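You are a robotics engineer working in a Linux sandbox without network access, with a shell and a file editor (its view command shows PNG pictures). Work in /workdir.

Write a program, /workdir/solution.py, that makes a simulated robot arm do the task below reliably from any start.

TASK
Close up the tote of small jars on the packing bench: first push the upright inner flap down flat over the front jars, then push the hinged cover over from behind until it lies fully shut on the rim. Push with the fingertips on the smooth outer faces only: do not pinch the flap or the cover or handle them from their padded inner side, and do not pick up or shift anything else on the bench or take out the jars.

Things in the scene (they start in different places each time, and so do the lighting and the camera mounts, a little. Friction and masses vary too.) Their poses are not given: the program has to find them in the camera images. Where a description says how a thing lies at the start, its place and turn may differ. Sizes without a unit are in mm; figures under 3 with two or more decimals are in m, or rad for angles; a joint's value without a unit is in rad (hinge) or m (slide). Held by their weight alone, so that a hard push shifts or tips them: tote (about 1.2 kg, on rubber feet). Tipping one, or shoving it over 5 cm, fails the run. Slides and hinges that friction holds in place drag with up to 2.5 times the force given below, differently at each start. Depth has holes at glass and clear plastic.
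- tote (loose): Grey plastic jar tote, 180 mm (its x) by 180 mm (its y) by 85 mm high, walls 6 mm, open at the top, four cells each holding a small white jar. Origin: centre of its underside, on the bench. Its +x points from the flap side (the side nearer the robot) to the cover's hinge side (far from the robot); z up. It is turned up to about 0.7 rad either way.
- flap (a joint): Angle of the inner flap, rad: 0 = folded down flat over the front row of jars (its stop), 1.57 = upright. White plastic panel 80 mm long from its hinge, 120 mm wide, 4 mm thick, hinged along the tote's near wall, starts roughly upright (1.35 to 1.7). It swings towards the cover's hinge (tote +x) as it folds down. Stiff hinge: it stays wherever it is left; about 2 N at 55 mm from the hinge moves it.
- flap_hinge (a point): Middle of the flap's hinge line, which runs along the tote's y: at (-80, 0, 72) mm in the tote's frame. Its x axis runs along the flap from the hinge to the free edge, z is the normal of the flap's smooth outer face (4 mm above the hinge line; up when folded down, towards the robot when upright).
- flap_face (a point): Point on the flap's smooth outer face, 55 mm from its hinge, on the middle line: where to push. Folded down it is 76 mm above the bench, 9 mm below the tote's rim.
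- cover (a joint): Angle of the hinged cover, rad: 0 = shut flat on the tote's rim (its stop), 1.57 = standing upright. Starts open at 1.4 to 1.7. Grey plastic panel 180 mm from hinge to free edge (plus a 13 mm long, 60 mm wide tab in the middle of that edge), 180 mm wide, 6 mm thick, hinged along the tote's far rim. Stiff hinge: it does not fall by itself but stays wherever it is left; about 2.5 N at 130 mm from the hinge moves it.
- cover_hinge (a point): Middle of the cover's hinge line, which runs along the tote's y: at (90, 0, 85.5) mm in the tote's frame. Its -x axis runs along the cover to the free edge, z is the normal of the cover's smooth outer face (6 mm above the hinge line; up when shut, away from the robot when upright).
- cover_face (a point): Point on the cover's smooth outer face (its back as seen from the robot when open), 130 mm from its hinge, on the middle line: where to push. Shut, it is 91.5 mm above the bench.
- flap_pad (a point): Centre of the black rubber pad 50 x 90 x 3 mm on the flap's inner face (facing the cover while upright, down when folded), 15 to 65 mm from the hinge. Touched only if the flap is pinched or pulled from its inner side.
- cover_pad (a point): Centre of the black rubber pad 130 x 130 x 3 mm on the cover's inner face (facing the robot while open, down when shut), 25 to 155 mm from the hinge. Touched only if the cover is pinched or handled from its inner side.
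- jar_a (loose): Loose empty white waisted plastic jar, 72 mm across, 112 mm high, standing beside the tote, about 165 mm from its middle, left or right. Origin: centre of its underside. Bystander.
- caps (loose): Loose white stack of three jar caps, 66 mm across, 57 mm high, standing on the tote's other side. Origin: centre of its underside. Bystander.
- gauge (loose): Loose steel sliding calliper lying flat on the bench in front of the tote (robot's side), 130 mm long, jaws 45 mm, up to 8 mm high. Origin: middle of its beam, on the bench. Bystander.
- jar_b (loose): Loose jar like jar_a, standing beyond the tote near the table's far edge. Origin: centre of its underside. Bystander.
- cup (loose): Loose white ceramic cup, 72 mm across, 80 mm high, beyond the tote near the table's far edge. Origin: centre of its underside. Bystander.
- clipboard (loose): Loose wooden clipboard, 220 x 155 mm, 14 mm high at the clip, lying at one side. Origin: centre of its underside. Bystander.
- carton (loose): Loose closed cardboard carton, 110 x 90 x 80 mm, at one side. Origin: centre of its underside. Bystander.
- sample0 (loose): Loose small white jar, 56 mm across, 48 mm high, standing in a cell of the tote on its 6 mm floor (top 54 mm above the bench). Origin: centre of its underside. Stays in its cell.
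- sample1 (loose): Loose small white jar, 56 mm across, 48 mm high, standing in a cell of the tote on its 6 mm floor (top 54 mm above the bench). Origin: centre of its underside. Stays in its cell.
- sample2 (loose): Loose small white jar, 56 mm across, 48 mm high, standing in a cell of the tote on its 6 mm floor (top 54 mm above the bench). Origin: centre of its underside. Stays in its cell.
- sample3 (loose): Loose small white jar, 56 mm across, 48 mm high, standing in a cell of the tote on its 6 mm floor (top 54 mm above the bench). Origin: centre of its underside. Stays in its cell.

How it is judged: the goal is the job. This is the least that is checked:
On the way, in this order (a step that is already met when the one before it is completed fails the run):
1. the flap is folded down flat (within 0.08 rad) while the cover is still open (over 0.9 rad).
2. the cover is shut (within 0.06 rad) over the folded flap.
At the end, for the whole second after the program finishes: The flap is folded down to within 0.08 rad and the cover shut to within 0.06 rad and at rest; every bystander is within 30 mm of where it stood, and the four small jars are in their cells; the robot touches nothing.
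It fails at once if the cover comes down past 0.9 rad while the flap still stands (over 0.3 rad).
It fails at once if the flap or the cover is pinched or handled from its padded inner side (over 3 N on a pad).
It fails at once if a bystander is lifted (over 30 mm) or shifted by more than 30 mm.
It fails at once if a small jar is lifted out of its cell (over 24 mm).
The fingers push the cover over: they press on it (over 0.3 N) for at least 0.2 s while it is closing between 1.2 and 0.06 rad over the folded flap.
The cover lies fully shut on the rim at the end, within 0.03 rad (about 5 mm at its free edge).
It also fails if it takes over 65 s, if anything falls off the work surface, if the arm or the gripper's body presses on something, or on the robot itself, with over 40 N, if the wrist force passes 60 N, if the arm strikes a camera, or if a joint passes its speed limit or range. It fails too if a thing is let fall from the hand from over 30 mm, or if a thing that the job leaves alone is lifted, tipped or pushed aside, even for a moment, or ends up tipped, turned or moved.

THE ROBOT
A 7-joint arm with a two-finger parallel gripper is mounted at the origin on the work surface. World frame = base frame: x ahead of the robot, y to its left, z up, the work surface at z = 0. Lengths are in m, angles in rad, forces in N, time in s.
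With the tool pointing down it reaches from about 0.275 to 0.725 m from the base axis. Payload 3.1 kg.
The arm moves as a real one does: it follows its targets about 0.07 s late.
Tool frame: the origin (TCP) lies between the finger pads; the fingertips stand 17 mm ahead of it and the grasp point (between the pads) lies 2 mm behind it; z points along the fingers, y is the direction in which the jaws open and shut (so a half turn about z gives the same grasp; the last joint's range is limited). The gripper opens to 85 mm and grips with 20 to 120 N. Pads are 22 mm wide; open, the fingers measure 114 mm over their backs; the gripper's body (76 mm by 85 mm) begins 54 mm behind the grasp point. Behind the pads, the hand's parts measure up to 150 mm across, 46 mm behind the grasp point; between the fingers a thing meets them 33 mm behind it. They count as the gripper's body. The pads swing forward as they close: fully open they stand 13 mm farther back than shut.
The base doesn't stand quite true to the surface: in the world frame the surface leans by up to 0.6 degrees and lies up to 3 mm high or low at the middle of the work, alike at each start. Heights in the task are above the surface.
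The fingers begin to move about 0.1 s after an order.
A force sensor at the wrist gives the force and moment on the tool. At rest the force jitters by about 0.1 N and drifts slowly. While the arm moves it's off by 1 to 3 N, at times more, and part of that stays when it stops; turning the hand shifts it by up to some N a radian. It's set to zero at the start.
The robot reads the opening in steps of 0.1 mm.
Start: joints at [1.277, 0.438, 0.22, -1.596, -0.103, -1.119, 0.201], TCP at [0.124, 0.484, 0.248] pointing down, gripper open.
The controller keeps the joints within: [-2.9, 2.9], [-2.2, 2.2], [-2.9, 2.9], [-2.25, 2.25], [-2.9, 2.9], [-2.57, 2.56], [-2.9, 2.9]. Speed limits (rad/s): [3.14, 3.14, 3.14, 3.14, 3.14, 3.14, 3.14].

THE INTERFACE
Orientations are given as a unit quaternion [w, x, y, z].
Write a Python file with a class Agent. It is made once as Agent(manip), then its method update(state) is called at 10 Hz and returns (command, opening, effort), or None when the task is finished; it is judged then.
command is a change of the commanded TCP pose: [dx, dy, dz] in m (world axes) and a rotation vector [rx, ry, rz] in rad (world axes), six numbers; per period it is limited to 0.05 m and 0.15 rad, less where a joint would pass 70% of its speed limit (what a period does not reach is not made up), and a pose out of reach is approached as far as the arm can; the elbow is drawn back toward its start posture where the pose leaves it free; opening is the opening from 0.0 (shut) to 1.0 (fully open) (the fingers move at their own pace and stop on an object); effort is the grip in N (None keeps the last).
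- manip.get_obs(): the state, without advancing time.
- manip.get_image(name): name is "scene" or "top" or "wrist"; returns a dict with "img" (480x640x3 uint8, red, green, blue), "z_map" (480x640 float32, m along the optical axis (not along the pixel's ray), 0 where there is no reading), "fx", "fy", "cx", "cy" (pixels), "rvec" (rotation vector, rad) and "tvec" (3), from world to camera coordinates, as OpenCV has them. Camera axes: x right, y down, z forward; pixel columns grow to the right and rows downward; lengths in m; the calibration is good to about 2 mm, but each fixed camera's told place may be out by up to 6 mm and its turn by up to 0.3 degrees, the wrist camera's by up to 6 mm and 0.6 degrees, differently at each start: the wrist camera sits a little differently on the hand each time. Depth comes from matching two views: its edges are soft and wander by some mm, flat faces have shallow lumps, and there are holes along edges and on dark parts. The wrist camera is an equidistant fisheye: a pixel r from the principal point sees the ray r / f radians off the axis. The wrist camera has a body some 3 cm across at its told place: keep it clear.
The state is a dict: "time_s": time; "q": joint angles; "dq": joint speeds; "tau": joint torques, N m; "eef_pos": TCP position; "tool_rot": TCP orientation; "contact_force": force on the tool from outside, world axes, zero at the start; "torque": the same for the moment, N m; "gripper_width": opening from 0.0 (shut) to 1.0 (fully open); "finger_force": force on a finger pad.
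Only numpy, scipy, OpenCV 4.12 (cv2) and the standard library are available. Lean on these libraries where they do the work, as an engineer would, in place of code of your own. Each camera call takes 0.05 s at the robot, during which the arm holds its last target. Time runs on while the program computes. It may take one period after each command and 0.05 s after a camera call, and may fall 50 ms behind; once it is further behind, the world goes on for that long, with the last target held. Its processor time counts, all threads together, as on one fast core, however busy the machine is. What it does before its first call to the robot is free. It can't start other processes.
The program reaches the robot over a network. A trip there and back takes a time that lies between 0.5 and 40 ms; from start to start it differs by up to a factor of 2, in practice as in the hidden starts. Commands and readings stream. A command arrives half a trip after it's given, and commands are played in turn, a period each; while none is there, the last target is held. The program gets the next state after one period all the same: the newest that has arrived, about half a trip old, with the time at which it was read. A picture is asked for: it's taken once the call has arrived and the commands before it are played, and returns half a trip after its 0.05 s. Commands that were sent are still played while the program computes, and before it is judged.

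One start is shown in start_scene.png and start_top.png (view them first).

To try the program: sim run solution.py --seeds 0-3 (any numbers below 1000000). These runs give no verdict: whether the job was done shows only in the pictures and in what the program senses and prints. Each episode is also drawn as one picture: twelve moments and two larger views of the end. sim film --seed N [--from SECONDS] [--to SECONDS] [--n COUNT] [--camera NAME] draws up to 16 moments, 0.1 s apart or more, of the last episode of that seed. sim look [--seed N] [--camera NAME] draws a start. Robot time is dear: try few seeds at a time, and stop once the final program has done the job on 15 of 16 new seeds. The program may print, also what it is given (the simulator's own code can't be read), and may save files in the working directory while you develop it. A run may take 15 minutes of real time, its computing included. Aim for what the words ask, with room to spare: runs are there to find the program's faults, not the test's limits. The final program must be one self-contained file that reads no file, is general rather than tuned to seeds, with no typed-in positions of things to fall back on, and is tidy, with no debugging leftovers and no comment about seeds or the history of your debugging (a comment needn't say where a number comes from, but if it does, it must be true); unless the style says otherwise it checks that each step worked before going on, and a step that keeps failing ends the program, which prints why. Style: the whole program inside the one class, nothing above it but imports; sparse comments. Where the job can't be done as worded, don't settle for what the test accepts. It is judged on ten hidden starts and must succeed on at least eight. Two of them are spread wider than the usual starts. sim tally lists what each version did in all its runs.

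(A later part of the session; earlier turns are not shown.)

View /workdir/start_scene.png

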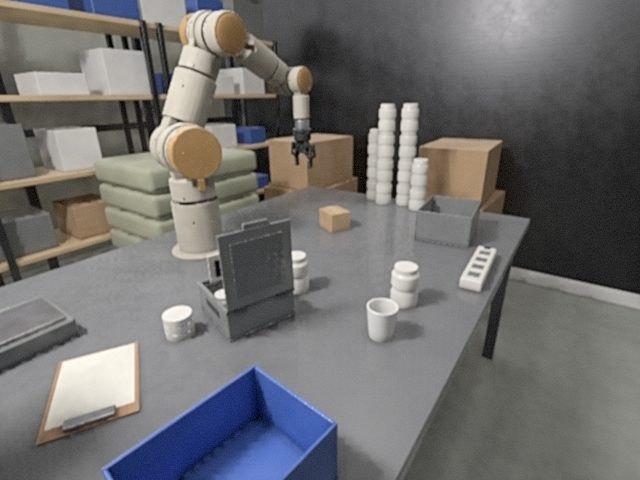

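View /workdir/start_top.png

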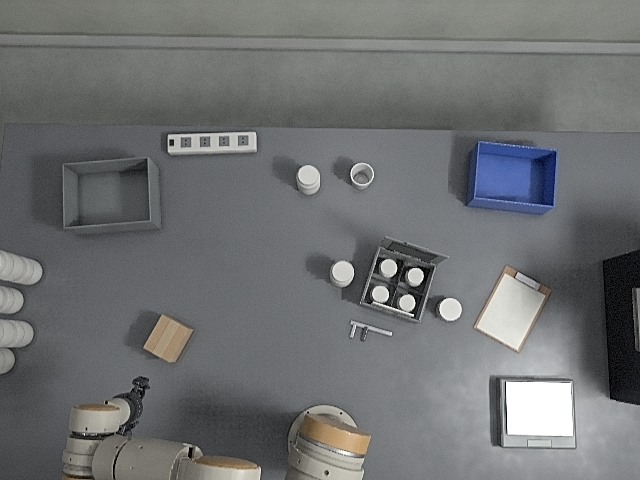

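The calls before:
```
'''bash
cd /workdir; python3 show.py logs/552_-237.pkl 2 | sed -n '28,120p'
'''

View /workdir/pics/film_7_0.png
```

```text
6.2 [-108.2   -1.3  160.3] [-107.4   -0.2  147.6] F [-0.7 -0.4  0.1] ax [ 0.29 -0.  ] [-0.29  0.41 -0.06 -1.97  0.1  -0.47 -0.18]
6.3 [-108.3   -1.1  146.1] [-107.5   -0.   138.5] F [-0.8  0.7 -0.3] ax [ 0.29 -0.  ] [-0.29  0.44 -0.05 -1.98  0.1  -0.43 -0.18]
6.5 [-108.6   -0.7  137.2] [-107.6    0.   136.7] F [-0.6  0.   0. ] ax [ 0.29 -0.  ] [-0.3   0.45 -0.05 -1.99  0.1  -0.4  -0.19]
6.8 [-108.5   -0.5  135.6] [-107.6    0.   136.7] F [-0.3  0.2  0.6] ax [ 0.29 -0.  ] [-0.3   0.46 -0.04 -2.    0.1  -0.4  -0.19]
7.0 [-108.9   -0.   135.1] [-103.5   -0.2  135.2] F [-0.2  0.1 -0.3] ax [ 0.29 -0.  ] [-0.3   0.46 -0.04 -2.    0.1  -0.4  -0.19]
7.2 [-104.4   -0.3  135.2] [-91.3  -0.  134.8] F [ 0.3  0.4 -1. ] ax [ 0.29 -0.  ] [-0.3   0.46 -0.04 -1.99  0.1  -0.4  -0.18]
7.3 [-90.3  -0.2 135.2] [-77.4   0.  133.9] F [-0.1  0.  -0.1] ax [ 0.3 -0. ] [-0.31  0.48 -0.03 -1.96  0.09 -0.41 -0.16]
7.5 [-76.6  -0.3 134.1] [-63.9   0.  130.2] F [-1.1 -0.   1.1] ax [ 0.3 -0. ] [-0.31  0.5  -0.02 -1.92  0.07 -0.43 -0.15]
7.8 [-62.9  -0.4 130.5] [-51.7  -0.  123.5] F [-1.  -0.3  2.1] ax [ 0.3 -0. ] [-0.32  0.53 -0.01 -1.88  0.06 -0.43 -0.13]
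8.0 [-51.5  -0.2 123.3] [-41.5   0.  114.1] F [-0.6 -0.1  2.8] ax [ 0.29 -0.  ] [-0.32  0.56 -0.   -1.86  0.05 -0.43 -0.12]
8.2 [-41.8  -0.1 113.7] [-33.   0. 103.] F [ 0.1 -0.2  2.6] ax [ 0.29 -0.  ] [-0.32  0.59  0.   -1.83  0.04 -0.43 -0.11]
8.3 [-32.7  -0.2 102.8] [-27.6  -0.   92.1] F [ 1.  -0.   2.6] ax [ 0.3 -0. ] [-0.33  0.62  0.01 -1.82  0.03 -0.41 -0.1 ]
8.6 [-27.5  -0.1  91.7] [-25.8   0.   87.2] F [ 1.6 -0.2  1.6] ax [ 0.3 -0. ] [-0.33  0.65  0.01 -1.81  0.02 -0.39 -0.09]
8.8 [-26.   -0.2  87.3] [-25.8   0.   85.8] F [0.2 0.3 1.5] ax [ 0.3 -0. ] [-0.33  0.66  0.02 -1.81  0.02 -0.38 -0.09]
8.9 [-25.1  -0.4  86.8] [-25.8   0.   84.4] F [-1.5  0.4  1.1] ax [ 0.3 -0. ] [-0.33  0.66  0.02 -1.81  0.01 -0.38 -0.09]
9.2 [-23.9  -0.5  85.8] [-25.8   0.   83. ] F [-1.4  0.1  1.1] ax [ 0.3 -0. ] [-0.33  0.66  0.02 -1.81  0.01 -0.37 -0.08]
9.3 [-23.7  -0.5  84.5] [-25.8   0.   81.6] F [ 1.3 -0.3  2.1] ax [ 0.3 -0. ] [-0.33  0.67  0.02 -1.81  0.01 -0.37 -0.08]
9.6 [-24.8  -0.3  82.4] [-25.8  -0.   80.2] F [ 1.6 -0.3  2.2] ax [ 0.3 -0. ] [-0.33  0.67  0.02 -1.81  0.01 -0.36 -0.08]
9.8 [-25.3  -0.3  80.8] [-25.8  -0.   78.8] F [2.  0.  2.2] ax [ 0.3 -0. ] [-0.33  0.67  0.02 -1.82  0.   -0.36 -0.08]
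9.9 [-25.5  -0.3  79.3] [-25.8  -0.   77.4] F [ 1.9 -0.1  2.2] ax [ 0.3 -0. ] [-0.34  0.67  0.02 -1.82  0.   -0.36 -0.08]
10.2 [-25.5  -0.3  77.9] [-25.8  -0.   76. ] F [ 1.9 -0.   1.8] ax [ 0.3 -0. ] [-0.34  0.68  0.03 -1.82  0.   -0.35 -0.08]
10.3 [-25.6  -0.3  76.5] [-25.8  -0.   74.6] F [ 1.9 -0.1  1.8] ax [ 0.3 -0. ] [-0.34  0.68  0.03 -1.82  0.   -0.35 -0.08]
10.6 [-25.4  -0.4  75.5] [-25.8  -0.   73.2] F [-1.2  1.4 10.6] ax [ 0.3 -0. ] [-0.34  0.68  0.03 -1.82 -0.   -0.34 -0.07]
10.8 [-25.2  -0.5  75.1] [-26.7  -0.   78.1] F [-5.9  3.6 22.9] ax [ 0.3 -0. ] [-0.34  0.68  0.03 -1.82 -0.   -0.34 -0.07]
10.9 [-25.7  -0.3  75.9] [-28.5  -0.   88. ] F [ 3.9 -0.1  1.8] ax [ 0.3 -0. ] [-0.34  0.68  0.03 -1.82 -0.   -0.34 -0.07]
11.2 [-29.2  -0.3  85.9] [-29.4  -0.   92.9] F [ 0.5 -0.2 -0.2] ax [ 0.29 -0.  ] [-0.34  0.65  0.03 -1.82 -0.   -0.37 -0.07]
11.3 [-29.4  -0.3  93.2] [-32.4  -0.  109.5] F [ 0.5  0.2 -0.5] ax [ 0.3 -0. ] [-0.34  0.64  0.03 -1.83 -0.   -0.38 -0.07]
11.6 [-33.4  -0.2 110. ] [-39.5   0.  148.4] F [ 0.7 -0.  -0.2] ax [ 0.29 -0.  ] [-0.34  0.6   0.03 -1.83 -0.   -0.42 -0.07]
11.8 [-44.   -0.2 147.9] [-47.7   0.  192.8] F [ 0.4  0.3 -1. ] ax [ 0.29 -0.  ] [-0.35  0.52  0.03 -1.82 -0.   -0.51 -0.07]
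11.9 [-51.4  -0.4 193.7] [-55.8   0.  237.3] F [ 0.7  1.2 -0.6] ax [ 0.29 -0.  ] [-0.35  0.43  0.04 -1.8  -0.   -0.63 -0.07]
12.2 [-59.7  -0.4 238. ] [-63.9   0.  281.7] F [ 0.1 -0.2  0.2] ax [ 0.29 -0.  ] [-0.36  0.35  0.05 -1.76 -0.   -0.74 -0.07]
12.3 [-67.5  -0.6 282.3] [-69.   -0.  309.4] F [-0.1  0.4  0.4] ax [ 0.29 -0.  ] [-0.37  0.28  0.06 -1.71 -0.   -0.86 -0.07]
12.6 [-72.   -0.6 310.5] [-70.  -0. 315.] F [-0.2 -0.2  0.5] ax [ 0.3 -0. ] [-0.38  0.24  0.07 -1.67 -0.   -0.94 -0.07]
12.8 [-71.3  -0.3 315.7] [-70.  -0. 315.] F [-0.1 -0.2 -0.7] ax [ 0.3 -0. ] [-0.39  0.23  0.08 -1.66 -0.   -0.95 -0.07]
13.2 [-69.7  -0.5 316.4] [-51.9  -0.2 315.9] F [-0.9  0.5 -0.9] ax [ 0.3 -0. ] [-0.39  0.23  0.08 -1.66 -0.01 -0.96 -0.06]
13.3 [-50.4  -4.1 316.7] [ -8.8  -0.2 315.3] F [-1.  -0.5  0.9] ax [ 0.29 -0.03] [-0.38  0.27  0.1  -1.61 -0.06 -0.97 -0.01]
13.6 [ -7.   -3.8 315.3] [ 40.6  -0.1 314.7] F [-1.  -1.1 -1.6] ax [ 0.28 -0.09] [-0.35  0.37  0.14 -1.49 -0.17 -1.01  0.08]
13.8 [ 42.7  -3.2 313. ] [ 89.9  -0.  314. ] F [-0.2 -1.2  1.2] ax [ 0.26 -0.15] [-0.32  0.49  0.18 -1.33 -0.29 -1.1   0.16]
13.9 [ 91.9  -3.  311.3] [120.7  -0.  313.6] F [0.8 0.  0.7] ax [ 0.24 -0.22] [-0.3   0.62  0.24 -1.14 -0.41 -1.21  0.21]
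14.2 [122.6  -2.4 308.4] [126.9  -0.  313.5] F [ 0.5 -0.3  0.8] ax [ 0.23 -0.25] [-0.29  0.71  0.28 -0.98 -0.5  -1.3   0.22]
14.3 [129.3  -2.2 309.3] [126.9  -0.  313.5] F [1.1 0.1 0.9] ax [ 0.23 -0.26] [-0.29  0.73  0.3  -0.95 -0.52 -1.32  0.22]
14.6 [128.1  -1.2 310.8] [127.8  -0.7 311.3] F [ 0.1 -0.3  0.8] ax [ 0.23 -0.26] [-0.29  0.73  0.3  -0.95 -0.52 -1.32  0.22]
14.8 [126.8   0.4 314.8] [126.9  -0.  313.5] F [-0.1  0.3  0.8] ax [ 0.23 -0.26] [-0.29  0.72  0.3  -0.96 -0.52 -1.32  0.22]
14.9 [125.7   1.5 317.6] [126.9  -0.  313.5] F [ 0.  -0.1  0.8] ax [ 0.23 -0.26] [-0.28  0.71  0.3  -0.96 -0.52 -1.32  0.22]
15.2 [125.7   2.  317.4] [125.9   1.7 316.7] F [0. 0. 0.] ax [ 0.23 -0.26] [-0.28  0.71  0.3  -0.97 -0.52 -1.32  0.22]
15.3 [126.    2.7 317.2] [126.7   0.3 314.1] F [-0.1 -0.2 -0.3] ax [ 0.23 -0.26] [-0.28  0.71  0.3  -0.97 -0.52 -1.32  0.22]
15.6 [126.2   2.6 317. ] [126.9  -0.  313.5] F [ 0.2  0.1 -0.6] ax [ 0.23 -0.26] [-0.29  0.71  0.3  -0.97 -0.52 -1.32  0.22]
15.8 [126.5   0.1 314.4] [126.9  -0.  313.5] F [ 0.  -0.3 -0.4] ax [ 0.23 -0.26] [-0.29  0.72  0.3  -0.97 -0.52 -1.32  0.22]
15.9 [126.8  -0.4 313.6] [126.7  -0.2 308. ] F [-0.   0.   0.3] ax [ 0.23 -0.26] [-0.29  0.72  0.3  -0.97 -0.52 -1.32  0.23]
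16.1 [127.7  -1.5 308.3] [126.7  -0.1 294.2] F [-0.2  0.1  0.1] ax [ 0.23 -0.26] [-0.3   0.72  0.31 -0.97 -0.52 -1.32  0.23]
16.4 [128.   -1.2 294.1] [126.8  -0.1 278.5] F [ 0.1 -0.2 -0.1] ax [ 0.21 -0.24] [-0.31  0.74  0.31 -0.97 -0.51 -1.31  0.23]
16.6 [127.4  -0.9 277.2] [126.8  -0.  262.7] F [ 0.3 -0.1 -0. ] ax [ 0.19 -0.23] [-0.32  0.76  0.32 -0.97 -0.5  -1.31  0.23]
16.8 [127.   -0.6 261.2] [126.9  -0.  252.9] F [ 0.6 -0.3 -0.3] ax [ 0.18 -0.21] [-0.33  0.78  0.33 -0.97 -0.49 -1.3   0.22]
16.9 [126.4  -0.5 250.9] [126.9  -0.  250.9] F [-0.2  0.3  0.2] ax [ 0.17 -0.2 ] [-0.34  0.79  0.34 -0.97 -0.49 -1.3   0.22]
17.1 [126.6  -0.2 249.5] [126.9  -0.  250.9] F [0.2 0.2 0.2] ax [ 0.17 -0.2 ] [-0.34  0.79  0.34 -0.97 -0.49 -1.3   0.22]
17.4 [126.8   0.4 249.3] [121.4   0.1 249.4] F [-0.   0.1  0.3] ax [ 0.17 -0.2 ] [-0.34  0.79  0.34 -0.97 -0.49 -1.3   0.22]
17.6 [122.4  -0.1 247.9] [109.3   0.  250. ] F [-0.2 -0.3  0.3] ax [ 0.15 -0.2 ] [-0.34  0.79  0.34 -0.97 -0.48 -1.31  0.22]
17.8 [109.6  -0.3 249.3] [ 95.5  -0.  248.9] F [ 0.6 -0.3  0.5] ax [ 0.12 -0.19] [-0.35  0.79  0.35 -0.97 -0.47 -1.35  0.21]
17.9 [ 96.4   0.7 249.5] [ 82.    0.  245.8] F [ 2.7  1.3 -2.1] ax [ 0.09 -0.15] [-0.38  0.77  0.37 -0.97 -0.43 -1.38  0.19]
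18.1 [ 82.9   0.  247.5] [ 68.9   0.  241.4] F [3.8 1.5 2.8] ax [ 0.06 -0.08] [-0.43  0.76  0.4  -0.96 -0.37 -1.42  0.16]
18.4 [ 69.4  -2.5 243.3] [ 56.1   0.  236. ] F [2.2 2.2 3.4] ax [ 0.03 -0.02] [-0.48  0.76  0.42 -0.96 -0.32 -1.45  0.12]
18.6 [ 56.6  -1.3 238.1] [ 44.    0.  229.3] F [ 2.8 -1.6  3.5] ax [ 0. -0.] [-0.49  0.75  0.43 -0.99 -0.3  -1.45  0.11]
18.8 [ 43.7   0.4 231.4] [ 32.5  -0.  221.5] F [ 1.3 -0.4  4.3] ax [-0.  0.] [-0.49  0.73  0.4  -1.06 -0.27 -1.41  0.11]
18.9 [ 32.2   0.5 223.8] [ 21.8   0.  212.7] F [1.4 0.8 5. ] ax [-0.  0.] [-0.49  0.7   0.38 -1.13 -0.25 -1.36  0.11]
19.1 [ 21.4  -0.2 215. ] [ 12.   -0.  202.9] F [1.3 1.4 4. ] ax [-0.  0.] [-0.49  0.68  0.36 -1.2  -0.24 -1.31  0.1 ]
19.4 [ 11.8  -2.3 204.4] [  3.3  -0.  192.2] F [0.7 1.  4.2] ax [0. 0.] [-0.49  0.67  0.34 -1.25 -0.22 -1.26  0.1 ]
19.6 [  3.2  -2.3 193.3] [ -4.3  -0.  180.6] F [ 1.2 -0.6  4.4] ax [ 0. -0.] [-0.49  0.66  0.32 -1.31 -0.22 -1.21  0.1 ]
19.8 [ -4.1  -0.9 181.5] [-11.2   0.  168.6] F [-0.  -1.1  5. ] ax [ 0. -0.] [-0.48  0.66  0.31 -1.35 -0.21 -1.16  0.1 ]
19.9 [-10.9  -0.3 169.3] [-19.    0.  157.2] F [-1.3 -0.8  4.6] ax [ 0. -0.] [-0.48  0.66  0.3  -1.39 -0.2  -1.12  0.1 ]
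20.1 [-18.5  -0.3 157.9] [-25.9  -0.  145.1] F [-0.4 -0.8  3.4] ax [ 0. -0.] [-0.47  0.66  0.28 -1.44 -0.2  -1.08  0.09]
20.4 [-24.4  -0.3 147.4] [-31.5   0.  132.5] F [1.1 0.4 2.4] ax [ 0.01 -0.  ] [-0.47  0.66  0.27 -1.47 -0.2  -1.03  0.09]
20.6 [-29.4  -0.3 136.2] [-35.8   0.  119.3] F [1.9 0.7 3.4] ax [ 0.01 -0.  ] [-0.47  0.66  0.26 -1.51 -0.2  -0.99  0.09]
20.8 [-34.5  -0.3 120.7] [-38.3  -0.  107.4] F [ 2.2 -0.3  2.7] ax [ 0. -0.] [-0.46  0.68  0.25 -1.53 -0.2  -0.95  0.09]
20.9 [-37.7  -0.1 108.2] [-39.1  -0.  102.3] F [ 3.2 -1.   2.8] ax [0. 0.] [-0.46  0.69  0.24 -1.55 -0.2  -0.92  0.1 ]
21.1 [-38.6   0.  103.3] [-39.1   0.  100.9] F [ 1.8 -0.6  2.7] ax [0. 0.] [-0.46  0.7   0.24 -1.56 -0.2  -0.91  0.1 ]
21.4 [-38.7  -0.1 102.1] [-39.1   0.   99.5] F [0.2 0.4 2.8] ax [0. 0.] [-0.46  0.7   0.24 -1.56 -0.2  -0.91  0.1 ]
21.6 [-38.8  -0.1 100.5] [-39.1   0.   98.1] F [-1.   1.1  3. ] ax [0. 0.] [-0.45  0.7   0.23 -1.56 -0.2  -0.9   0.1 ]
21.8 [-38.9  -0.1  99.1] [-39.1   0.   96.7] F [-2.1  1.9  3.4] ax [ 0. -0.] [-0.45  0.71  0.23 -1.56 -0.2  -0.9   0.1 ]
21.9 [-38.7  -0.4  97.8] [-39.1   0.   95.3] F [-2.4  1.6  3.4] ax [ 0. -0.] [-0.45  0.71  0.23 -1.56 -0.2  -0.9   0.1 ]
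22.1 [-38.6  -0.5  96.4] [-39.1   0.   93.9] F [-2.5  1.3  3.1] ax [ 0. -0.] [-0.45  0.71  0.23 -1.56 -0.2  -0.89  0.1 ]
22.4 [-38.5  -0.6  95.1] [-39.1   0.   92.5] F [-3.1  1.3  3.4] ax [ 0. -0.] [-0.45  0.71  0.23 -1.56 -0.2  -0.89  0.1 ]
22.6 [-38.5  -0.6  93.7] [-39.1   0.   91.1] F [-2.7  0.7  3.3] ax [ 0. -0.] [-0.45  0.71  0.23 -1.56 -0.2  -0.89  0.1 ]
22.8 [-38.5  -0.6  92.3] [-39.1   0.   89.7] F [-2.8  0.7  3.3] ax [ 0. -0.] [-0.45  0.72  0.23 -1.56 -0.2  -0.89  0.1 ]
22.9 [-38.4  -0.6  90.9] [-39.1   0.   88.3] F [-2.9  0.1  3.6] ax [ 0. -0.] [-0.45  0.72  0.23 -1.56 -0.2  -0.88  0.1 ]
23.1 [-38.4  -0.6  89.6] [-39.1   0.   86.9] F [-3.6  0.6  8.3] ax [ 0. -0.] [-0.45  0.72  0.23 -1.57 -0.2  -0.88  0.1 ]
23.4 [-38.3  -0.7  89.4] [-38.7   0.   91.9] F [-7.   2.2 18.6] ax [ 0. -0.] [-0.45  0.72  0.23 -1.57 -0.2  -0.88  0.1 ]
23.6 [-38.5  -0.6  89.6] [-37.9   0.  101.9] F [2.3 0.7 6.1] ax [ 0. -0.] [-0.45  0.72  0.23 -1.56 -0.2  -0.88  0.1 ]
23.8 [-38.5  -0.6  99.9] [-37.6   0.  106.9] F [0.6 0.  0.4] ax [-0. -0.] [-0.45  0.71  0.23 -1.55 -0.2  -0.91  0.1 ]
23.9 [-36.5   1.3 107.6] [-40.3   0.  124.2] F [ 0.1  0.6 -0.3] ax [ 0. -0.] [-0.45  0.7   0.23 -1.55 -0.2  -0.92  0.09]
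24.1 [-39.2   2.2 126.3] [-46.6   0.  164.7] F [-0.1  0.1 -0.6] ax [0.03 0.  ] [-0.45  0.65  0.23 -1.57 -0.18 -0.92  0.08]
24.4 [-45.7   1.2 168.1] [-53.8   0.  210.9] F [ 0.5  0.5 -0.4] ax [0.09 0.  ] [-0.45  0.54  0.22 -1.62 -0.14 -0.91  0.06]
24.6 [-52.2   1.1 216. ] [-61.    0.  257.2] F [-0.4  0.5  0.5] ax [ 0.16 -0.  ] [-0.45  0.43  0.2  -1.66 -0.11 -0.91  0.03]
24.8 [-58.4   1.  262.9] [-67.3   0.  297.7] F [ 0.8 -0.3  0.3] ax [ 0.23 -0.  ] [-0.46  0.32  0.19 -1.68 -0.07 -0.92 -0.  ]
```

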